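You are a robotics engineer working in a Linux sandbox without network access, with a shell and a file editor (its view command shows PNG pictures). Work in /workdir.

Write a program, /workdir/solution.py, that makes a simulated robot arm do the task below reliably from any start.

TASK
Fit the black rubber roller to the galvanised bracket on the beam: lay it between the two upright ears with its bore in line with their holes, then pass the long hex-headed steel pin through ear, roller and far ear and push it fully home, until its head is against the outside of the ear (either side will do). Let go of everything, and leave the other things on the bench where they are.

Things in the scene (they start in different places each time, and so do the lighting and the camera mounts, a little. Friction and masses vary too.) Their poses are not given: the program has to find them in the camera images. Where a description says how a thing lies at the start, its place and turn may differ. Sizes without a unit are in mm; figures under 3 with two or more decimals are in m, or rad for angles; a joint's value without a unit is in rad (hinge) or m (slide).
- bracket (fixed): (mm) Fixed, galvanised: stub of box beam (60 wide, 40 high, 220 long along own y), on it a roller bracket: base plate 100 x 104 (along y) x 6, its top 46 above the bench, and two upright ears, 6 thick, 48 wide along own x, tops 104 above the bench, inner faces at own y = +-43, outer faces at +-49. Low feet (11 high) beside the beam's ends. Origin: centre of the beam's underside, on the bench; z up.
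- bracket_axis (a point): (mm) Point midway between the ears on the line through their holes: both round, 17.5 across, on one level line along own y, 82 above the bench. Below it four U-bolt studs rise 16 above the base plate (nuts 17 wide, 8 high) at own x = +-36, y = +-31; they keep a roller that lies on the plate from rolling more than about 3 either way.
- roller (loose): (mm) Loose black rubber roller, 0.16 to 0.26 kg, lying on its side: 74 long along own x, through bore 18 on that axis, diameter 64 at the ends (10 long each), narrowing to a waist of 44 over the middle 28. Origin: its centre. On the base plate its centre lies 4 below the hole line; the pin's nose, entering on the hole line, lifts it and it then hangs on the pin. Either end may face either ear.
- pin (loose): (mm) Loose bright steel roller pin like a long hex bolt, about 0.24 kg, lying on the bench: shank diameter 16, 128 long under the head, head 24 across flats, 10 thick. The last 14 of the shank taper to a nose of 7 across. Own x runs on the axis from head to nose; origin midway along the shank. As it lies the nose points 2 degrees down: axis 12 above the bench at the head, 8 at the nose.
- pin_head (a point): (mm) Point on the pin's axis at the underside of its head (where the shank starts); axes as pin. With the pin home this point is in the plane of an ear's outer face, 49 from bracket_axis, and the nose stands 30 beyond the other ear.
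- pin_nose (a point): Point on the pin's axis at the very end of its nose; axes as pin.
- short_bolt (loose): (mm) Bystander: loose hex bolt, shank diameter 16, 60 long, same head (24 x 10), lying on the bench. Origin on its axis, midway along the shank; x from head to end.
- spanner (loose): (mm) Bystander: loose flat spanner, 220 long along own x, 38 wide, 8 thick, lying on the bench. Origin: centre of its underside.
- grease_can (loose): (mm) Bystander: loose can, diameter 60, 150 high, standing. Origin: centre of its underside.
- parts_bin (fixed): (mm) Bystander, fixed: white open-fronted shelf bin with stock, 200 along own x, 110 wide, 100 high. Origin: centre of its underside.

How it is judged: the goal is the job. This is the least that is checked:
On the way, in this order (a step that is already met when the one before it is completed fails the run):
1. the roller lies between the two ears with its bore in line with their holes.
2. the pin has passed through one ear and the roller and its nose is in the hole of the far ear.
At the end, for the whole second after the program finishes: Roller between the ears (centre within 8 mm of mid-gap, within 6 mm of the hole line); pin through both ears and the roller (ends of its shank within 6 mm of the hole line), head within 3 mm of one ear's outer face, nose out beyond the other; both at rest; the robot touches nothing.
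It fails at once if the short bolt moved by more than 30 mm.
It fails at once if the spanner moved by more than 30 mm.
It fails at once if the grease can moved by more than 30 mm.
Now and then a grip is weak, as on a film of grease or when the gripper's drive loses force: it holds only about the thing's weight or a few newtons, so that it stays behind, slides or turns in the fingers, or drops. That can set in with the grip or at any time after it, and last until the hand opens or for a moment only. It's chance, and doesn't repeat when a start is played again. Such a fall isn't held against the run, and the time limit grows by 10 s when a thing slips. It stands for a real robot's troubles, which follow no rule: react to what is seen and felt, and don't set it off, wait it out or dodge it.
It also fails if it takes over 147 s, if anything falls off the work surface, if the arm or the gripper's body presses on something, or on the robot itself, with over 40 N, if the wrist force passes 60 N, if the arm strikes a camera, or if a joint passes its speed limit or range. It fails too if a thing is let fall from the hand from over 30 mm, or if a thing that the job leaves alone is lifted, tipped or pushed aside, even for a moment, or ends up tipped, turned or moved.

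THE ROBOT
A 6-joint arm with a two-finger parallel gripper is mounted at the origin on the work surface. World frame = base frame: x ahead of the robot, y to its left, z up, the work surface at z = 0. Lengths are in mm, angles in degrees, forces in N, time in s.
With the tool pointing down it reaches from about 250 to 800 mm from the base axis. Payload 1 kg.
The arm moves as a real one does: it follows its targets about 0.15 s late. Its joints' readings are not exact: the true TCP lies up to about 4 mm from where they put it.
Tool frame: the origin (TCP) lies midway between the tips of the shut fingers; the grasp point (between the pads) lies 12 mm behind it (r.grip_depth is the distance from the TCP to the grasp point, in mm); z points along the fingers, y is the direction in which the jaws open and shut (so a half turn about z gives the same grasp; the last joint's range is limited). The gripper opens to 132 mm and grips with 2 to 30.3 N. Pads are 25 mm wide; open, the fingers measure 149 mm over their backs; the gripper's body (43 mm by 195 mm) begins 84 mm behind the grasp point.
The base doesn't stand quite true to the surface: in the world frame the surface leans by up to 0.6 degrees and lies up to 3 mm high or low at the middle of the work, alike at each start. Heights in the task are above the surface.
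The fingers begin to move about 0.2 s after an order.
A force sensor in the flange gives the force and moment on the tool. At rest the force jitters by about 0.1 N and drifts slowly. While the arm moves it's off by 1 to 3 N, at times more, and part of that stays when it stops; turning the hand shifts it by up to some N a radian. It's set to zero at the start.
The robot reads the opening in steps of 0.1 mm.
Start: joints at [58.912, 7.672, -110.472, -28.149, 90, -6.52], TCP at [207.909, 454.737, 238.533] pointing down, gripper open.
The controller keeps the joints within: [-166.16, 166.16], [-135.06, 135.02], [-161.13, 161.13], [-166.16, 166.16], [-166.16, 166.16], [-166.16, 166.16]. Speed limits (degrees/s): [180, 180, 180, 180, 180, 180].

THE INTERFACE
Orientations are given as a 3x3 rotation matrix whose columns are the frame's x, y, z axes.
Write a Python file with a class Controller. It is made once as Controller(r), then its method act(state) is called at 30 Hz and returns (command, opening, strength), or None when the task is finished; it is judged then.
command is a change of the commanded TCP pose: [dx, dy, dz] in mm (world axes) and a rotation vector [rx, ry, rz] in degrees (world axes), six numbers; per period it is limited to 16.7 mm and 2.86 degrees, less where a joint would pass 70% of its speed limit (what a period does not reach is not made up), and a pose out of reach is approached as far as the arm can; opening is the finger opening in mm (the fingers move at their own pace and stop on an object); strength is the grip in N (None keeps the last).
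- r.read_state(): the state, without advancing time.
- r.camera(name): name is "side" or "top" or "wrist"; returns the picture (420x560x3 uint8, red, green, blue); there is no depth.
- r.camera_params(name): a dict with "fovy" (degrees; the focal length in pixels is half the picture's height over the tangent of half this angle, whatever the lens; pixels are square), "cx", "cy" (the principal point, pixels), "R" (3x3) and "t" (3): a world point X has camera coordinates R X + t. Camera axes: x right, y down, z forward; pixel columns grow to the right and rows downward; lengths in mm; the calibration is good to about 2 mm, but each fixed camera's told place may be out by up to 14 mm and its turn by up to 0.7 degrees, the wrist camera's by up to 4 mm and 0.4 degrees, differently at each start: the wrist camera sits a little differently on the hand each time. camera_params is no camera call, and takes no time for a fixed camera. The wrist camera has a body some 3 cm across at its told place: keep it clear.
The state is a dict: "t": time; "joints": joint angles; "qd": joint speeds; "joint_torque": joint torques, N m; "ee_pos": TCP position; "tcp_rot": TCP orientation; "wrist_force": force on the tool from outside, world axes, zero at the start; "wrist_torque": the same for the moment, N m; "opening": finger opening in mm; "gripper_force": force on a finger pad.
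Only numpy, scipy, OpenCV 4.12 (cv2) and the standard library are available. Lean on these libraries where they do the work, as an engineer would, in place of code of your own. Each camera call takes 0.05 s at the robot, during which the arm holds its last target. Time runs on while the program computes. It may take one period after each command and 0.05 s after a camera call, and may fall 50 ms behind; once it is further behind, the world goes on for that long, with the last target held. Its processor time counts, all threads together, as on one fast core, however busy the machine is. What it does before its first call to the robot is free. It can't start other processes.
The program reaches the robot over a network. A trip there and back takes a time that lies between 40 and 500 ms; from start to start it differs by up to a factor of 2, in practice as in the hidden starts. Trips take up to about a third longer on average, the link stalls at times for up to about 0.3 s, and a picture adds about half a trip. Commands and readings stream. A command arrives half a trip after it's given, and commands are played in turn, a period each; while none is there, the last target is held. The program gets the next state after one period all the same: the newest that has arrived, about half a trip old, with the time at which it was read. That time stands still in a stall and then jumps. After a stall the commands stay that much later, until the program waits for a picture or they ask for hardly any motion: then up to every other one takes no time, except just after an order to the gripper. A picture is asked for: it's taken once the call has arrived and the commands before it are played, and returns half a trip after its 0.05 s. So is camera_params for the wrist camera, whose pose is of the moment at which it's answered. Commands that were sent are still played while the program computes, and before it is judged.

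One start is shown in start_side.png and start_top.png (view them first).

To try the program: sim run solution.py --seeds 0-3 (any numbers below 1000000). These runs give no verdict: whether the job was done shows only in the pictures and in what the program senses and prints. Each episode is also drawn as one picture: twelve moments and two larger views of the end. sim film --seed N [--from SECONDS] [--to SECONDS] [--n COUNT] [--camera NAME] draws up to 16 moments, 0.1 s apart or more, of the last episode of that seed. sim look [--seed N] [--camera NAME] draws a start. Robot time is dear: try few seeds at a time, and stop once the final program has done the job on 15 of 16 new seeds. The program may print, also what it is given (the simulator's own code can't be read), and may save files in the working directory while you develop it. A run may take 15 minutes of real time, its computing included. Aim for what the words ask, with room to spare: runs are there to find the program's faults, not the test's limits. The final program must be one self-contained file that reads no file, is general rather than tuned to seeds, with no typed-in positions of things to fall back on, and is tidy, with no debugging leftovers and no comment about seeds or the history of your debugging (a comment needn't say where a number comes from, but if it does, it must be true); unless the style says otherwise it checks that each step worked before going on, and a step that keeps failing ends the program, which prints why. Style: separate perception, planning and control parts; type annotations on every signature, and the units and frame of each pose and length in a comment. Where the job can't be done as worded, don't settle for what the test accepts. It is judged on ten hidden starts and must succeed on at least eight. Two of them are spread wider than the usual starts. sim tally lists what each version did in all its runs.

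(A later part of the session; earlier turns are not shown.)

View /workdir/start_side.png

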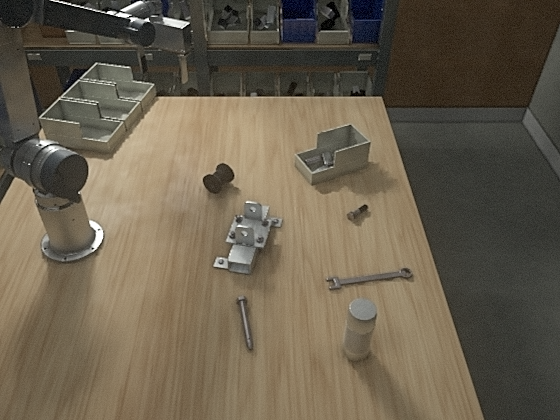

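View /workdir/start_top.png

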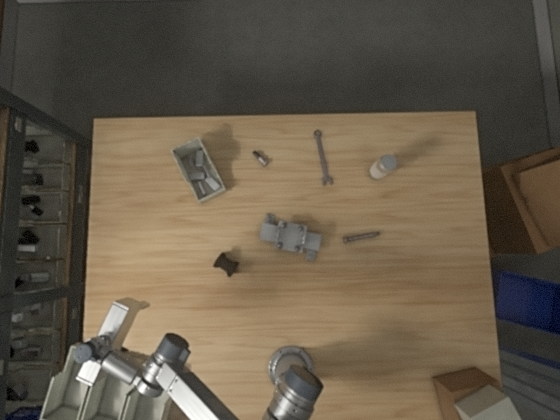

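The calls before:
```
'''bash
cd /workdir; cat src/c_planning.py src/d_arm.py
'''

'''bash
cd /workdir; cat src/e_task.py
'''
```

```text
# =============================================================================
# Planning
# =============================================================================

DOWN = pose(turn=(180, 0, 0))  # tool frame pointing down, its x along the parent's x
SAFE_HEIGHT = 175.0            # TCP height (mm, world z) that clears everything on the bench
WRIST_LIMIT = 159.0            # usable range of the last joint, degrees
# The arm's dimensions, mm: shoulder above the base, wrist point beside the plane of
# the arm, link from the forearm to the wrist point, and wrist point to TCP.
SHOULDER_HEIGHT, WRIST_OFFSET, WRIST_LINK, TOOL_LENGTH = 250.8, 56.8, 156.2, 215.6
ELBOW_SPAN = (170.0, 683.0)    # usable distances from shoulder to end of forearm, mm

# Room kept round each thing, mm; more for those that must not be disturbed.
MARGINS = {BRACKET: 2.0, BIN: 3.0, ROLLER: 4.0, PIN: 4.0, CAN: 14.0, SPANNER: 16.0, BOLT: 12.0}


def wrist_angles(hand: Pose) -> tuple[float, float]:
    """First and last joint angle (degrees) of a hand that points about down."""
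    x, y, _ = apply(hand, (0, 0, -TOOL_LENGTH))
    base = np.degrees(np.arctan2(y, x) - np.arcsin(WRIST_OFFSET / max(np.hypot(x, y), 100.0)))
    return base, (base - heading(hand) + 180) % 360 - 180


def reachable(hand: Pose) -> bool:
    """Whether the arm can put the hand at this world pose."""
    base, last = wrist_angles(hand)
    in_plane = pose((0, 0, -SHOULDER_HEIGHT), (0, 0, -base)) @ hand
    link = np.array([-in_plane[2, 2], in_plane[0, 2]])
    forearm_end = apply(in_plane, (0, 0, -TOOL_LENGTH))[::2] - WRIST_LINK * link / norm(link)
    return bool(abs(last) < WRIST_LIMIT and abs(base) < 80 and forearm_end[0] > 80
                and ELBOW_SPAN[0] < norm(forearm_end) < ELBOW_SPAN[1])


def interpolate(start: Pose, goal: Pose) -> tuple[Callable[[float], Pose], float]:
    """Straight path between hand poses, turning the way that the last joint allows.

    Returns the world pose as a function of progress (0 to 1), and the angle turned.
    """
    (base0, wrist0), (base1, wrist1) = wrist_angles(start), wrist_angles(goal)
    yaw = (base1 - wrist1) - (base0 - wrist0)
    rest = pose(turn=(0, 0, -yaw))[:3, :3] @ goal[:3, :3] @ start[:3, :3].T
    tilt = Rotation.from_matrix(rest).as_rotvec(degrees=True)

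    def at(progress: float) -> Pose:
        hand = pose(turn=(0, 0, progress * yaw)) @ pose(turn=progress * tilt) @ start
        hand[:3, 3] = start[:3, 3] + progress * (goal[:3, 3] - start[:3, 3])
        return hand

    return at, float(np.hypot(yaw, norm(tilt)))


def raised(hand: Pose, height: float) -> Pose:
    """The hand lifted to at least `height` (mm, world z)."""
    return moved(hand, (0, 0, max(height - hand[2, 3], 0)))


def filled(corners: Array, step: float) -> Array:
    """Grid of points (mm) about `step` apart that fills the corners' bounding box."""
    axes = [np.linspace(a, b, int(np.ceil((b - a) / step)) + 1)
            for a, b in zip(corners.min(0), corners.max(0))]
    return np.stack(np.meshgrid(*axes), -1).reshape(-1, 3)


def hand_points(camera: Camera, opening: float) -> Array:
    """Points (mm, tool frame) that stand for the fingers, gripper body and camera."""
    parts = [*fingers(opening), GRIPPER_BODY, box(*[(-18, 18)] * 3) + camera.mount[:3, 3]]
    return np.vstack([filled(part, 22) for part in parts])


def load_points(shape: Shape, grip: Pose) -> Array:
    """Points (mm, tool frame) that stand for a held thing."""
    return apply(grip, np.vstack([filled(part, 16) for part in shape.parts]))


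class Scene:
    """Where everything is thought to be; all poses are world poses in mm."""

    def __init__(self, surveyed: dict[Shape, Pose]) -> None:
        self.surveyed = surveyed                # as the overhead camera saw them at the start
        self.poses = dict(surveyed)
        self.measured: set[Shape] = set()       # seen from close up
        self.offsets: dict[Shape, Array] = {}   # errors of the survey, where they are known

    def update(self, shape: Shape, frame: Pose) -> None:
        """Take a close-up measurement; the first of each thing also corrects the survey."""
        self.poses[shape] = frame
        offset = frame[:3, 3] - self.surveyed[shape][:3, 3]
        if shape not in self.measured and (shape is BRACKET or norm(offset * (1, 1, 4)) < 50):
            self.offsets[shape] = offset
        self.measured.add(shape)
        for other, rough in self.surveyed.items():
            if other not in self.measured:
                self.poses[other] = self.corrected(rough)

    def corrected(self, rough: Pose) -> Pose:
        """An overhead estimate, shifted by the survey's known errors nearby."""
        weights = [1 / (norm(self.surveyed[s][:2, 3] - rough[:2, 3]) + 30) ** 2 for s in self.offsets]
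        return moved(rough, np.average(list(self.offsets.values()), 0, weights))

    def bench_height(self, near: Array) -> float:
        """World z (mm) of the bench about the world point `near`."""
        return float(self.corrected(pose((*near[:2], 0)))[2, 3])

    def clearance(self, points: Array, ignore: Sequence[Shape] = ()) -> float:
        """Least room (mm) beyond their margins between the things and the world points."""
        least = np.inf
        for shape, frame in self.poses.items():
            if shape in ignore:
                continue
            own = apply(inv(frame), points[norm(points[:, :2] - frame[:2, 3], axis=1) < 180])
            if not len(own):
                continue
            if shape is CAN:
                gaps = [np.c_[norm(own[:, :2], axis=1) - 30, own[:, 2] - 150]]
            else:
                # The bin counts as full height all over: its ends are easily mistaken.
                parts = {BIN: [np.vstack(BIN.parts)], BRACKET: BRACKET.parts + STUDS}.get(shape, shape.parts)
                gaps = [np.maximum(part.min(0) - own, own - part.max(0)) for part in parts]
            for gap in gaps:
                distance = norm(np.maximum(gap, 0), axis=1) + np.minimum(gap.max(1), 0)
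                least = min(least, distance.min() - MARGINS[shape])
        return float(least)


def plan_route(scene: Scene, start: Pose, goal: Pose, body: Array, held: Shape,
               lowest: float) -> list[Pose]:
    """Hand poses up, across and down, at the lowest height at which `body` passes freely.

    `body` holds the points (mm, tool frame) of the hand and of what it carries;
    the TCP crosses at `lowest` (mm, world z) or above.
    """
    for height in np.arange(max(lowest, start[2, 3], goal[2, 3]), SAFE_HEIGHT + 20, 15):
        at, angle = interpolate(raised(start, height), raised(goal, height))
        count = int(norm(goal[:2, 3] - start[:2, 3]) / 20 + angle / 10) + 2
        if scene.clearance(np.vstack([apply(at(s), body) for s in np.linspace(0, 1, count)]), [held]) > 5:
            break
    else:
        height = SAFE_HEIGHT + 20
    return [raised(start, height), raised(goal, height), goal]


def plan_look(camera: Camera, target: Array, yaw: float, height: float = SAFE_HEIGHT,
              aside: float = 0.0) -> Pose:
    """Upright hand pose from which the wrist camera sees the world point `target`.

    The TCP is at `height` (mm, world z) and `aside` (mm, tool y) off the centred
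    view; the heading is the reachable one nearest to `yaw`.
    """
    for change in sorted(range(-180, 180, 5), key=abs):
        hand = lying((0, 0, height), yaw + change) @ DOWN
        eye = hand @ camera.mount
        sight = eye[:3, :3] @ (0, -0.04, 1)
        aim = eye[:3, 3] + sight * (target[2] - eye[2, 3]) / sight[2]
        hand = moved(hand, target - aim) @ pose((0, aside, 0))
        if reachable(hand):
            return hand
    raise StepFailed("the place to be looked at is out of reach")


@dataclass
class Grasp:
    """A way to take hold of a thing."""
    hand: Pose       # world pose, mm
    opening: float   # of the fingers on the way down, mm
    usable: bool     # False if it only serves to move the thing to a better place


def tip_height(hand: Pose, opening: float) -> float:
    """World z (mm) of the lowest corner of the fingers."""
    return float(apply(hand, np.vstack(fingers(opening)))[:, 2].min())


def best_grasp(scene: Scene, camera: Camera, shape: Shape,
               options: Iterable[tuple[float, Grasp]]) -> Grasp:
    """The cheapest of the (cost, grasp) options, counting lack of room as a cost."""
    best, best_cost = None, np.inf
    for cost, grasp in sorted(options, key=lambda option: option[0]):
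        if cost >= best_cost:
            break
        if not reachable(grasp.hand):
            continue
        body = apply(grasp.hand, hand_points(camera, grasp.opening))
        room = scene.clearance(np.vstack([body + (0, 0, up) for up in (0, 40)]), [shape])
        cost += 3 * max(6 - room, 0) + 20 * max(-room, 0)
        if room > -4 and cost < best_cost:
            best, best_cost = grasp, cost
    if best is None:
        raise StepFailed(f"there is no room to grasp the {shape.name}")
    return best


def plan_roller_grasp(scene: Scene, camera: Camera, current: Pose) -> Grasp:
    """Grasp across the roller's waist, leaning away from tall neighbours if need be."""
    roller, options = scene.poses[ROLLER], []
    for flip, lean, skew in itertools.product((0, 180), range(-30, 31, 6), (0, -12, 12)):
        depth = 19 - abs(lean) / 3  # of the roller's axis behind the TCP, mm
        hand = roller @ pose(turn=(lean, 0, 0)) @ pose((0, 0, -depth), (0, 0, flip + skew)) @ DOWN
        turn = abs(wrist_angles(hand)[1] - wrist_angles(current)[1])
        options.append((abs(lean) / 2 + abs(skew) + turn / 60, Grasp(hand, 76.0, True)))
    return best_grasp(scene, camera, ROLLER, options)


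PIN_HOLD = -32.5      # where the pin is held, with both its ends in view; mm, own x
TIP_CLEARANCE = 3.0   # of the fingers above the bench while they close on the pin, mm


def plan_pin_grasp(scene: Scene, camera: Camera) -> Grasp:
    """Grasp across the shank, with the camera over the nose if there is any way."""
    pin, options = scene.poses[PIN], []
    on_bench = abs(slope(pin) - PIN.rest_pitch) < 4
    base = lying(pin[:3, 3], heading(pin)) if on_bench else pin
    for flip, shift, lean, skew in itertools.product(
            (0, 180), (0, -12, 12, 26, 42), range(-16, 17, 4), (0, -8, 8, -16, 16, -24, 24)):
        opening = 30 + 0.5 * abs(skew)
        hand = base @ pose((PIN_HOLD + shift, 0, 0), (lean, 0, 0)) @ pose(turn=(0, 0, flip + skew)) @ DOWN
        depth = 11.0
        if on_bench:
            bench = pin[2, 3] - PIN.rest_height
            depth = (tip_height(hand, opening) - bench - TIP_CLEARANCE) / -hand[2, 2]
        if depth > 1.5:
            usable = flip == 0 and shift == 0 and depth > 3.5
            cost = abs(lean) + 0.8 * abs(skew) + abs(shift) / 2 + (0 if usable else 45)
            options.append((cost, Grasp(hand @ pose((0, 0, depth)), opening, usable)))
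    return best_grasp(scene, camera, PIN, options)


def squared_grip(hand: Pose, frame: Pose) -> Pose:
    """Grip of a round thing at world pose `frame`, once the jaws have centred it."""
    grip = DOWN @ inv(hand) @ frame
    middle = grip[:3, 3] - grip[:3, 0] * grip[0, 3] / grip[0, 0]
    along = float((grip[:3, 3] - middle) @ grip[:3, 0])
    squared = lying((0, 0, middle[2]), 0 if grip[0, 0] > 0 else 180, slope(grip))
    return DOWN @ squared @ pose((along, 0, 0))


def plan_free_place(scene: Scene, shape: Shape, grip: Pose, near: Array) -> Pose:
    """Hand pose that lays the held thing on open bench near the world point `near` (mm).

    The thing is left pointing away from the robot, where it is easy to grasp again.
    """
    space = filled(box((-110, 110), (-110, 110), (0, 0)), 20)
    places = itertools.product(range(340, 621, 30), range(-420, 421, 30))
    for place in sorted(places, key=lambda p: norm(near[:2] - p)):
        ground = np.array([*place, scene.bench_height(np.array(place))])
        if scene.clearance(space + ground + (0, 0, 3), [shape]) < 5:
            continue
        outward = np.degrees(np.arctan2(place[1], place[0]))
        for turn in (0, 50, -50):
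            laid = lying(ground + (0, 0, shape.rest_height + 2), outward + turn, shape.rest_pitch)
            if reachable(laid @ inv(grip)):
                return laid @ inv(grip)
    raise StepFailed(f"there is no free place for the {shape.name}")


def plan_seat(scene: Scene, grip: Pose, current: Pose) -> Pose:
    """Hand pose that rests the held roller on the base plate between the ears."""
    hands = [scene.poses[BRACKET] @ pose((0, 0, ROLLER_SEAT_HEIGHT), (0, 0, turn)) @ inv(grip)
             for turn in (90, -90)]
    hands = [hand for hand in hands if reachable(hand)]
    if not hands:
        raise StepFailed("the bracket is out of reach")
    return min(hands, key=lambda hand: abs(wrist_angles(hand)[1] - wrist_angles(current)[1]))


def is_seated(scene: Scene) -> bool:
    """Whether the roller lies between the ears with its bore along the hole line."""
    roller = inv(scene.poses[BRACKET]) @ scene.poses[ROLLER]
    ends = apply(roller, np.array([(-37, 0, 0), (37, 0, 0)])) - (0, 0, ROLLER_SEAT_HEIGHT + 1)
    return bool(abs(roller[1, 3]) < 8 and (np.abs(ends[:, ::2]) < (3.5, 6)).all())


def entry_frame(bracket: Pose, side: int) -> Pose:
    """World pose of the hole's mouth on the outside of an ear: x inwards, z up."""
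    return bracket @ pose((0, side * EAR_OUTER, HOLE_HEIGHT), (0, 0, -90 * side))


def pin_at(entry: Pose, depth: float, across: float = 0.0, up: float = 0.0) -> Pose:
    """World pose of the pin with its nose `depth` (mm) beyond the mouth of the hole."""
    return entry @ pose((depth - PIN_NOSE, across, up))


def find_entry(scene: Scene) -> tuple[Pose, float] | None:
    """The entry frame and the nose's depth (mm) if the pin sticks in one of the holes."""
    for side in (1, -1):
        entry = entry_frame(scene.poses[BRACKET], side)
        pin = inv(entry) @ scene.poses[PIN]
        depth = apply(pin, (PIN_NOSE, 0, 0))[0]
        if pin[0, 0] > 0.9 and depth > 3 and norm(apply(pin, (PIN_NOSE - depth, 0, 0))) < 10:
            return entry, float(depth)
    return None


def pusher_at(entry: Pose, depth: float, across: float = 0.0, up: float = 0.0) -> Pose:
    """Hand pose at which the shut fingers touch the head of a pin `depth` (mm) in."""
    return pin_at(entry, depth, across, up) @ pose((PIN_TOP - FINGER_HALF_WIDTH, 0, -13)) @ DOWN


HOME_DEPTH = PIN_NOSE - PIN_NECK   # of the nose with the head against the ear, mm
STANDOFF = 8.0   # of the pin's nose from the ear before it goes in, mm


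def plan_entry(scene: Scene, camera: Camera, grip: Pose, current: Pose) -> tuple[Pose, float]:
    """The entry frame with the more room, and a sideways offset (mm) to wait at.

    At that offset the wrist camera sees the held pin's nose against the bench.
    """
    body = np.vstack([hand_points(camera, 40), load_points(PIN, grip)])
    options = []
    for side, across in itertools.product((1, -1), (-60.0, 60.0, 0.0)):
        entry = entry_frame(scene.poses[BRACKET], side)
        hands = [pin_at(entry, -STANDOFF, offset) @ inv(grip) for offset in (0, across)]
        if all(reachable(hand) for hand in hands):
            points = np.vstack([apply(hand, body) for hand in hands])
            room = scene.clearance(points, [PIN, ROLLER, BRACKET])
            effort = (norm(hands[1][:2, 3] - current[:2, 3]) / 100
                      + abs(wrist_angles(hands[1])[1] - wrist_angles(current)[1]) / 60)
            # Each end of the beam has a grey foot on its +y side in the entry frame.
            backdrop = 0 if across < 0 else 8 if across > 0 else 20
            if room > -4:
                options.append((min(room, 25) - backdrop - effort, entry, across))
    if not options:
        raise StepFailed("there is no room to bring the pin to either ear")
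    return max(options, key=lambda option: option[0])[1:]


# =============================================================================
# Control
# =============================================================================

Command = tuple[Array, float, float]        # pose change, opening (mm), strength (N)
Steps = Generator[Command, None, Any]       # a routine that yields one command a period

PERIOD = 1 / 30       # s
GRIP_STRENGTH = 22.0  # N: firm, yet a jammed part slides before the wrist is overloaded
SQUEEZE = 4.0         # mm by which the fingers are ordered narrower than the held thing


class Dropped(StepFailed):
    """The held thing has left the fingers."""


class Arm:
    """Motion primitives.  All poses are world poses of the tool frame, in mm."""

    def __init__(self, robot: Any) -> None:
        self.robot = robot
        self.state = robot.read_state()
        self.target = self.hand          # where the commands given so far lead
        self.opening = FULL_OPENING      # ordered, mm
        self.strength = GRIP_STRENGTH
        self.held_width: float | None = None   # finger opening on the held thing, mm
        self.force_zero = np.zeros(3)

    @property
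    def hand(self) -> Pose:
        """The newest measured pose."""
        hand = pose(self.state["ee_pos"])
        hand[:3, :3] = self.state["tcp_rot"]
        return hand

    @property
    def force(self) -> Array:
        """Outside force on the tool since the last tare (N, world axes)."""
        return np.asarray(self.state["wrist_force"]) - self.force_zero

    def still(self) -> bool:
        """Whether all joints have stopped."""
        return bool(np.abs(self.state["qd"]).max() < 0.8)

    def on_target(self) -> bool:
        """Whether the hand is about where it was told to go."""
        error = inv(self.target) @ self.hand
        return bool(norm(error[:3, 3]) < 3.5 and norm(error[:3, :3] - np.eye(3)) < 0.025)

    def step(self, target: Pose) -> Steps:
        """Command one period's motion, and watch for the loss of a held thing."""
        turn = Rotation.from_matrix(target[:3, :3] @ self.target[:3, :3].T).as_rotvec(degrees=True)
        change = np.r_[target[:3, 3] - self.target[:3, 3], turn]
        self.target = target
        yield change, self.opening, self.strength
        if self.held_width is not None and self.state["opening"] < self.held_width - SQUEEZE / 2:
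            self.held_width = None
            raise Dropped("it slipped out of the fingers")

    def hold(self, seconds: float) -> Steps:
        """Stand still."""
        for _ in range(round(seconds / PERIOD)):
            yield from self.step(self.target)

    def catch_up(self, seconds: float) -> Steps:
        """Wait until all commands have been played and the readings are `seconds` past them."""
        yield from self.hold(seconds)
        self.robot.camera_params("wrist")  # is answered only after the commands before it
        self.state = self.robot.read_state()

    def settle(self) -> Steps:
        """Wait until the arm stands still at its target, then tare the force sensor."""
        for _ in range(2):
            yield from self.catch_up(0.35)
            forces = []
            for _ in range(round(1.5 / PERIOD)):
                yield from self.hold(PERIOD)
                forces = forces + [self.state["wrist_force"]] if self.still() else []
                if len(forces) == 4:
                    break
            if self.on_target():
                self.force_zero = np.mean(forces or [self.state["wrist_force"]], 0)
                # Commands are relative, so the remembered target is eased towards the readings.
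                self.target = interpolate(self.target, self.hand)[0](0.3)
                return
            goal, self.target = self.target, self.hand
            if self.force[2] > 10:
                break
            yield from self.move(goal, speed=60)
        raise StepFailed("the arm did not reach its target")

    def move(self, *goals: Pose, speed: float = 350.0) -> Steps:
        """Move smoothly through the goals, at up to `speed` (mm/s)."""
        loaded = self.held_width is not None
        speed, acceleration = (min(speed, 240.0), 700.0) if loaded else (speed, 1200.0)
        for goal in goals:
            at, angle = interpolate(self.target, goal)
            length = norm(goal[:3, 3] - self.target[:3, 3])
            duration = max(1.5 * length / speed, np.sqrt(6 * length / acceleration),
                           1.5 * angle / 78, np.sqrt(6 * angle / 300))
            for s in np.linspace(0, 1, int(np.ceil(duration / PERIOD)) + 1)[1:]:
                yield from self.step(at(s * s * (3 - 2 * s)))

    def press(self, goal: Pose, limit: float, lead: float, give: float = 0.0) -> Steps:
        """Creep straight to `goal`; returns the hand's pose if something stopped it, else None.

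        It stops at a force of `limit` (N), or when it makes no headway.  The target
        never runs more than `lead` (mm) ahead of the measured hand, which bounds the
        force however late the readings are.  The hand yields to sideways forces by
        `give` (mm/s per N).  The arm must have settled beforehand.
        """
        start = self.target
        way = goal[:3, 3] - start[:3, 3]
        length = norm(way)
        direction = way / max(length, 1e-6)
        ordered, drift, force = 0.0, np.zeros(3), np.zeros(3)
        mark, marked_at = -np.inf, 0.0
        while True:
            done = (self.hand[:3, 3] - start[:3, 3]) @ direction
            force += 0.5 * (self.force - force)
            against = -force @ direction
            sideways = force + against * direction
            if done > mark + 0.3:
                mark, marked_at = done, self.state["t"]
            idle = self.state["t"] - marked_at
            if ordered >= length and against < limit and done > length - (0.4 if idle < 0.4 else 1.5):
                return None
            if against > limit or norm(sideways) > 25 or idle > (1.0 if against > limit / 2 else 2.5):
                contact = self.hand
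                yield from self.step(moved(start, done * direction + drift))
                return contact
            drift += give * PERIOD * max(1 - 2.5 / max(norm(sideways), 1e-6), 0) * sideways
            ordered = max(ordered, min(ordered + 2.2 * lead * PERIOD, done + lead, length))
            yield from self.step(moved(start, ordered * direction + drift))

    def order_fingers(self, opening: float) -> float:
        """Order an opening (mm); returns the time (s) that the fingers need to get there."""
        self.held_width = None
        self.opening = opening
        return 0.35 + abs(opening - self.state["opening"]) / 220

    def set_opening(self, opening: float) -> Steps:
        """Move the fingers to `opening` (mm) and check that they got there."""
        yield from self.catch_up(self.order_fingers(opening))
        for _ in range(round(1.5 / PERIOD)):
            if abs(self.state["opening"] - opening) < 3:
                return
            yield from self.hold(PERIOD)
        raise StepFailed("the fingers did not move as ordered")

    def grasp(self, width: float) -> Steps:
        """Close the fingers on a thing `width` (mm) thick and check that they have it.

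        They are ordered only a little narrower than that, so that if the thing slides
        out they do not shut above it and then come down on it.
        """
        self.strength = GRIP_STRENGTH
        yield from self.catch_up(self.order_fingers(width - SQUEEZE) + 0.15)
        for _ in range(round(1.0 / PERIOD)):
            opening, force = self.state["opening"], self.state["gripper_force"]
            if abs(opening - width) < 2.5 and force > GRIP_STRENGTH / 2:
                self.held_width = opening
                return
            yield from self.hold(PERIOD)
        raise StepFailed(f"the fingers closed to {opening:.0f} mm with {force:.0f} N on {width:.0f} mm")

    def picture(self, name: str, settled: bool = False) -> Steps:
        """Return a View from the named camera, taken with the arm at rest."""
        for _ in range(3):
            yield from self.hold(0.0 if settled else 0.45)
            image = self.robot.camera(name)
            self.state = self.robot.read_state()
            if self.still() and self.on_target():
                if name == "wrist":
                    return View(image, self.hand, self.state["opening"])
                return View(image, np.eye(4))
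            yield from self.settle()
            settled = True
        raise StepFailed("the arm did not stand still for a picture")
```

```text
ATTEMPTS = 4          # at each stage, before the program gives up
FEEL_FROM = 9.0       # height (mm) from which a thing is lowered to the bench by feel
STARTED = 28.0        # depth (mm) from which the pin stays in the hole when let go
PUSH_FROM = 62.0      # depth (mm) from which the pin rests safely and can be pushed by its head


class Task:
    """The job, stage by stage.  Poses are world poses in mm, grips are in the tool frame."""

    def __init__(self, robot: Any) -> None:
        self.robot = robot
        self.arm = Arm(robot)
        self.park = self.arm.hand          # out of the overhead camera's way
        self.camera: Camera                # on the wrist
        self.overhead: Camera
        self.scene: Scene
        self.load: tuple[Shape, Pose] | None = None   # what is held, and its grip

    def report(self, text: str) -> None:
        """Print a line of progress."""
        print(f"{self.arm.state['t']:5.1f} s  {text}")

    def run(self) -> Steps:
        """Do the whole job; a stage that keeps failing ends it."""
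        stages = (("surveying the bench", self.survey_bench), ("measuring the bracket", self.measure_bracket),
                  ("seating the roller", self.seat_roller), ("fitting the pin", self.fit_pin),
                  ("checking the result", self.check_result))
        for name, stage in stages:
            for _ in range(ATTEMPTS):
                try:
                    yield from stage()
                    break
                except StepFailed as failure:
                    self.report(f"{name} failed: {failure}")
                    yield from self.recover()
            else:
                self.report(f"gave up: {name} failed {ATTEMPTS} times")
                return
        self.report("done")

    def recover(self) -> Steps:
        """Get the hand empty and up, whatever went wrong."""
        arm = self.arm
        try:
            if self.load is not None and arm.held_width is not None:
                yield from self.put_down()
            elif 5 < arm.state["opening"] < 70:
                yield from arm.set_opening(arm.state["opening"] + 14)
        except StepFailed as failure:
            self.report(f"emptying the hand failed: {failure}")
        if self.load is not None:  # it fell, so it is to be looked for under the hand
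            shape, grip = self.load
            self.scene.poses[shape] = arm.hand @ grip
        self.load, arm.held_width = None, None
        yield from self.rise()

    # ---- Looking

    def rise(self) -> Steps:
        """Lift the empty hand clear of everything and open it wide."""
        yield from self.arm.move(raised(self.arm.target, SAFE_HEIGHT))
        self.arm.order_fingers(FULL_OPENING)

    def look(self, target: Array, yaw: float, aside: float = 0.0, exact: bool = False) -> Steps:
        """Return a wrist View of the world point `target`; `exact` waits for full rest."""
        yield from self.rise()
        yield from self.arm.move(plan_look(self.camera, target, yaw, aside=aside))
        if exact:
            yield from self.arm.settle()
        return (yield from self.arm.picture("wrist", settled=exact))

    def survey_bench(self) -> Steps:
        """Read the calibrations and find everything roughly from overhead."""
        view = yield from self.arm.picture("top", settled=True)
        rows = len(view.image)
        self.overhead = Camera.from_params(self.robot.camera_params("top"), rows, np.eye(4))
        self.camera = Camera.from_params(self.robot.camera_params("wrist"), rows, self.arm.hand)
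        found = survey(view, self.overhead, self.arm.hand, (BRACKET, BIN, ROLLER, CAN, SPANNER, PIN, BOLT), {})
        for shape in (BRACKET, ROLLER, PIN):
            if found[shape][1] < 0.15:
                raise StepFailed(f"the {shape.name} is not to be seen")
        self.scene = Scene({shape: frame for shape, (frame, score) in found.items() if score >= 0.15})

    def measure_bracket(self) -> Steps:
        """Measure the bracket from three sides, which also calibrates the wrist camera."""
        rough, views = self.scene.poses[BRACKET], []
        facing = (heading(rough) + 90) % 180 - 90
        for turn in (90, 0, -90):
            views.append((yield from self.look(apply(rough, (0, 0, 30)), facing + turn, exact=True)))
            if len(views) == 1:
                rough, _ = search(views[0], self.camera, views[0].evidence(BRACKET), BRACKET, rough,
                                  (45, 45), range(-8, 9, 2), 1.5)
        result = fit(views, self.camera, BRACKET, rough, (8, 8, 4, 0.4, 0.4, 3), (14, 8, 5, 3, 3), calibrate=True)
        if result.support < 0.65:
            raise StepFailed("its outline does not fit the pictures")
        self.camera = result.camera
        self.scene.update(BRACKET, result.frame)

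    def locate(self, shape: Shape) -> Steps:
        """Find the roller or the pin from close up, asking the overhead camera if it has gone."""
        scene = self.scene
        others = {other: frame for other, frame in scene.poses.items() if other is not shape}
        guess = scene.poses[shape]
        for from_overhead in (False, True):
            if from_overhead:
                yield from self.arm.move(self.park)
                view = yield from self.arm.picture("top")
                guess = scene.corrected(survey(view, self.overhead, self.arm.hand, [shape], others)[shape][0])
            bench, yaw = scene.bench_height(guess[:3, 3]), heading(guess)
            if shape is ROLLER and np.cos(np.radians(yaw - heading(self.arm.target))) < 0:
                yaw += 180
            first = yield from self.look(np.r_[guess[:2, 3], bench + shape.rest_height], yaw, aside=-45)
            ways = loose_poses(first, self.camera, shape, guess, bench, others)
            likely, score, _ = max(ways, key=lambda way: way[1])
            if score < 0.35:
                continue
            second = yield from self.look(likely[:3, 3], heading(first.carrier), aside=45)
            frame = locate_loose([first, second], self.camera, shape, ways, scene.poses[BRACKET])
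            if frame is not None:
                scene.update(shape, frame)
                return
        raise StepFailed(f"the {shape.name} was not found")

    def inspect_roller(self) -> Steps:
        """Measure the roller where it ought to be, between the ears."""
        bracket = self.scene.poses[BRACKET]
        seat = bracket @ pose((0, 0, ROLLER_SEAT_HEIGHT), (0, 0, 90))
        view = yield from self.look(seat[:3, 3], heading(self.arm.target))
        result = fit([view], self.camera, ROLLER, seat, (5, 3, 3, 0.01, 1, 3), (12, 8, 5, 3),
                     screen=(EARS, bracket))
        self.scene.poses[ROLLER] = result.frame
        if result.support < 0.5 or not is_seated(self.scene):
            raise StepFailed("the roller is not in line between the ears")

    # ---- Handling

    def pick(self, shape: Shape, grasp: Grasp, width: float) -> Steps:
        """Go down to a grasp and close on `width` (mm)."""
        arm = self.arm
        arm.order_fingers(grasp.opening)
        tips = tip_height(grasp.hand, grasp.opening) - self.scene.bench_height(grasp.hand[:3, 3])
        feel = not 9 < tips < 20  # the tips come close to the bench, or the thing lies on something
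        yield from arm.move(raised(grasp.hand, SAFE_HEIGHT), moved(grasp.hand, (0, 0, 3 * feel)))
        yield from arm.settle()
        contact = (yield from arm.press(grasp.hand, 4, 1.6)) if feel else None
        if contact is not None:
            yield from arm.move(moved(contact, (0, 0, TIP_CLEARANCE)))
            yield from arm.settle()
        yield from arm.grasp(width)
        self.load = shape, squared_grip(arm.hand, self.scene.poses[shape])

    def carry(self, goal: Pose) -> Steps:
        """Take the held thing to the hand pose `goal`, no higher than is needed."""
        shape, grip = self.load
        body = np.vstack([hand_points(self.camera, self.arm.state["opening"]), load_points(shape, grip)])
        start = self.arm.target
        lowest = self.scene.bench_height(start[:3, 3]) + 35
        yield from self.arm.move(*plan_route(self.scene, start, goal, body, shape, lowest))

    def put_down(self, may_hang: bool = True) -> Steps:
        """Lay the held thing on open bench and let go of it."""
        arm, (shape, grip) = self.arm, self.load
        hand = plan_free_place(self.scene, shape, grip, arm.target[:3, 3])
        if may_hang and shape is PIN:
            # A pin that has turned nose down is swung level again about its nose, in a light grip.
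            reach, ahead = PIN_NOSE - PIN_NECK - FINGER_HALF_WIDTH, (hand @ grip)[:3, 0]
            arc = [moved(hand, reach * (ahead * (1 - np.cos(a)) + (0, 0, np.sin(a))))
                   for a in np.radians((75, 40))]
            yield from self.carry(arc[0])
            arm.strength = GRIP_STRENGTH / 2
            yield from arm.move(arc[1], speed=110)
        else:
            yield from self.carry(moved(hand, (0, 0, FEEL_FROM)))
        yield from self.let_go_at(hand)

    def let_go_at(self, hand: Pose) -> Steps:
        """Lower the held thing to the bench, feeling for it at the end, and open the fingers."""
        arm, (shape, grip) = self.arm, self.load
        yield from arm.move(moved(hand, (0, 0, FEEL_FROM)), speed=110)
        yield from arm.settle()
        yield from arm.press(hand, 6, 2.5)
        yield from arm.set_opening(arm.state["opening"] + 18)
        self.scene.poses[shape], self.load = hand @ grip, None

    # ---- The roller

    def seat_roller(self) -> Steps:
        """Lay the roller on the base plate between the ears."""
        arm = self.arm
        yield from self.locate(ROLLER)
        if is_seated(self.scene):
            return
        yield from self.pick(ROLLER, plan_roller_grasp(self.scene, self.camera, arm.target), WAIST)
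        grip = self.load[1]
        yield from self.carry(moved(plan_seat(self.scene, grip, arm.target), (0, 0, 68)))

        # It may have slid down the pads; what the picture misses, the touch-down finds.
        view = yield from arm.picture("wrist")
        held = fit([view], self.camera, ROLLER, view.carrier @ grip, (1, 0.7, 6, 0.01, 0.5, 0.5), (9, 5, 3))
        if held.support < 0.2:
            raise StepFailed("the roller is not where it should be in the fingers")
        if held.support > 0.4:
            grip = inv(view.carrier) @ held.frame
        seat = plan_seat(self.scene, grip, arm.target)
        yield from arm.move(moved(seat, (0, 0, 62)), moved(seat, (0, 0, 2.5)), speed=110)
        yield from arm.settle()
        yield from arm.press(moved(seat, (0, 0, -5)), 3, 2)
        yield from arm.set_opening(WAIST + 16)
        self.load = None
        yield from self.inspect_roller()
        self.report("roller seated")

    # ---- The pin

    def fit_pin(self) -> Steps:
        """Pass the pin through ear and roller by hand, then push it home."""
        sticking = find_entry(self.scene)
        if sticking is None or sticking[1] < PUSH_FROM:
            yield from self.locate(PIN)
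            sticking = find_entry(self.scene)
        if sticking is None:
            ends = yield from self.pick_pin()
            entry = yield from self.offer_pin(ends)
            yield from self.start_pin(entry)
            depth = yield from self.feed_pin(entry)
        elif sticking[1] < PUSH_FROM:
            entry, depth = sticking
            yield from self.pick(PIN, plan_pin_grasp(self.scene, self.camera), SHANK)
            yield from self.arm.move(pin_at(entry, depth) @ inv(self.load[1]), speed=30)
            yield from self.arm.settle()
            depth = yield from self.feed_pin(entry)
        else:
            entry, depth = sticking
            self.arm.order_fingers(0.0)
            yield from self.arm.move(raised(pusher_at(entry, depth - 8), SAFE_HEIGHT), pusher_at(entry, depth - 8))
        yield from self.push_home(entry, depth)

    def pick_pin(self) -> Steps:
        """Lift the pin ready for the hole, first moving it if it lies awkwardly.

        Returns where its head and nose show in the fingers (mm, as from pin_end_shifts).
        """
        grasp = plan_pin_grasp(self.scene, self.camera)
        if not grasp.usable:
            self.report("moving the pin to a better place")
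            yield from self.pick(PIN, grasp, SHANK)
            yield from self.put_down(may_hang=False)
            yield from self.locate(PIN)
            grasp = plan_pin_grasp(self.scene, self.camera)
            if not grasp.usable:
                raise StepFailed("the pin still lies awkwardly")
        yield from self.pick(PIN, grasp, SHANK)
        arm, grasped = self.arm, self.arm.target
        yield from arm.move(moved(grasped, (0, 0, 32)))
        view = yield from arm.picture("wrist")
        head, nose = pin_end_shifts(view, self.camera, self.load[1])
        if head is None or nose is None or abs(nose - head) > 5.5:
            yield from self.let_go_at(moved(grasped, (0, 0, 2)))
            raise StepFailed("the pin did not come up level")
        return head, nose

    def offer_pin(self, ends_before: tuple[float, float]) -> Steps:
        """Bring the pin beside an ear and measure how it is held; returns the entry frame."""
        grip = self.load[1]
        entry, across = plan_entry(self.scene, self.camera, grip, self.arm.target)
        yield from self.carry(pin_at(entry, -STANDOFF, across) @ inv(grip))
        view = yield from self.arm.picture("wrist")
        head, nose = pin_end_shifts(view, self.camera, grip)
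        if across == 0:  # seen against the beam, the nose cannot be made out reliably
            nose = ends_before[1]
        if head is None or nose is None or abs(head - ends_before[0]) > 2 or abs(nose - ends_before[1]) > 3:
            raise StepFailed("the pin has slipped in the fingers")
        self.load = PIN, grip_from_ends(self.camera, grip, head, nose)
        return entry

    def held_depth(self, entry: Pose) -> Steps:
        """Look at the held pin's head; returns the nose's depth and the head's shift (mm).

        Both are None if the head has slid out of sight.
        """
        view = yield from self.arm.picture("wrist")
        head, _ = pin_end_shifts(view, self.camera, self.load[1])
        if head is None:
            return None, None
        return apply(inv(entry) @ view.carrier @ self.load[1], (PIN_NOSE + head, 0, 0))[0], head

    def start_pin(self, entry: Pose) -> Steps:
        """Put the held pin's nose through the ear and into the roller's bore."""
        arm, grip = self.arm, self.load[1]
        # The nose is aimed a little towards the bore, which it has to catch.
        roller = inv(entry) @ self.scene.poses[ROLLER]
        across = float(np.clip(apply(roller, (-37 * np.sign(roller[0, 0]), 0, 0))[1] / 3, -0.8, 0.8))
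        pivot = pose((inv(grip)[0, 3], 0, 0))
        droop = 0.0  # degrees by which the pin is taken to have turned nose down in the fingers
        for _ in range(4):
            to_hand = inv(grip @ pivot @ pose(turn=(0, droop, 0)) @ inv(pivot))
            yield from arm.move(pin_at(entry, -4, across, -0.4) @ to_hand, speed=120)
            yield from arm.settle()
            contact = yield from arm.press(pin_at(entry, STARTED, across, -0.4) @ to_hand, 12, 6, give=0.08)
            depth, head = yield from self.held_depth(entry)
            slipped = head is None or abs(head) > 3
            if contact is None and not slipped:
                return
            yield from arm.move(pin_at(entry, -STANDOFF, across, -0.4) @ to_hand, speed=60)
            if slipped:
                break
            # A nose that meets the ear has drooped; one that meets the roller is above the bore.
            self.report(f"the pin's nose met the {'ear' if depth < 7 else 'roller'}; aiming again")
            droop += 4.5 if depth < 7 else -1.3
        yield from arm.move(pin_at(entry, -2 * STANDOFF) @ to_hand)
        raise StepFailed("the pin slid in the fingers" if slipped else "the pin does not go in")

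    def feed_pin(self, entry: Pose) -> Steps:
        """Feed the started pin in as far as the fingers allow, and shut them behind its head.

        Returns the depth reached, mm.
        """
        arm = self.arm
        way = -apply(inv(entry), arm.target[:3, 3])[0] - FINGER_HALF_WIDTH - 4
        yield from arm.press(moved(arm.target, way * entry[:3, 0]), 15, 7, give=0.08)
        depth, _ = yield from self.held_depth(entry)
        yield from arm.set_opening(42)
        self.load = None
        if depth is None or depth < PUSH_FROM:
            self.scene.poses[PIN] = pin_at(entry, STARTED)
            raise StepFailed("the pin slid in the fingers, or stuck, on its way in")
        self.scene.poses[PIN] = pin_at(entry, depth)
        yield from arm.move(pusher_at(entry, depth - 7), speed=150)
        yield from arm.set_opening(0.0)
        return depth

    def push_home(self, entry: Pose, depth: float) -> Steps:
        """Push the pin, now `depth` (mm) in, with the shut fingers until its head meets the ear."""
        arm = self.arm
        # If the nose catches on the far ear, the head is steered a little on the next try.
        for across, up in ((0, 0), (0, -4), (4, 0), (-4, 0)):
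            yield from arm.move(pusher_at(entry, depth - 5), speed=150)
            yield from arm.settle()
            contact = yield from arm.press(pusher_at(entry, HOME_DEPTH + 9, across, up), 14, 5.5, give=0.03)
            if contact is None:
                break
            depth = (inv(pusher_at(entry, 0)) @ contact)[0, 3]
            if depth > HOME_DEPTH - 2:
                break
            self.report(f"the pin stopped {HOME_DEPTH - depth:.0f} mm short")
        yield from arm.move(arm.target @ pose((-12, 0, 0)))
        if contact is None or depth > HOME_DEPTH + 6:
            self.scene.poses[PIN] = pin_at(entry, STARTED)
            raise StepFailed("the fingers did not meet the pin's head")
        self.scene.poses[PIN] = pin_at(entry, depth)
        if depth <= HOME_DEPTH - 2:
            raise StepFailed("the pin does not go home")
        self.report(f"pin home: its head was felt {depth - HOME_DEPTH:+.1f} mm from where it belongs")

    def check_result(self) -> Steps:
        """Look at the finished assembly, with the hand clear of it."""
        yield from self.inspect_roller()


class Controller:
    """Adapter between the robot's 30 Hz calls and the task's routine."""

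    def __init__(self, r: Any) -> None:
        self.task = Task(r)
        self.steps = self.task.run()

    def act(self, state: dict[str, Any]) -> Command | None:
        """The next command, or None when the job is over."""
        self.task.arm.state = state
        return next(self.steps, None)
```

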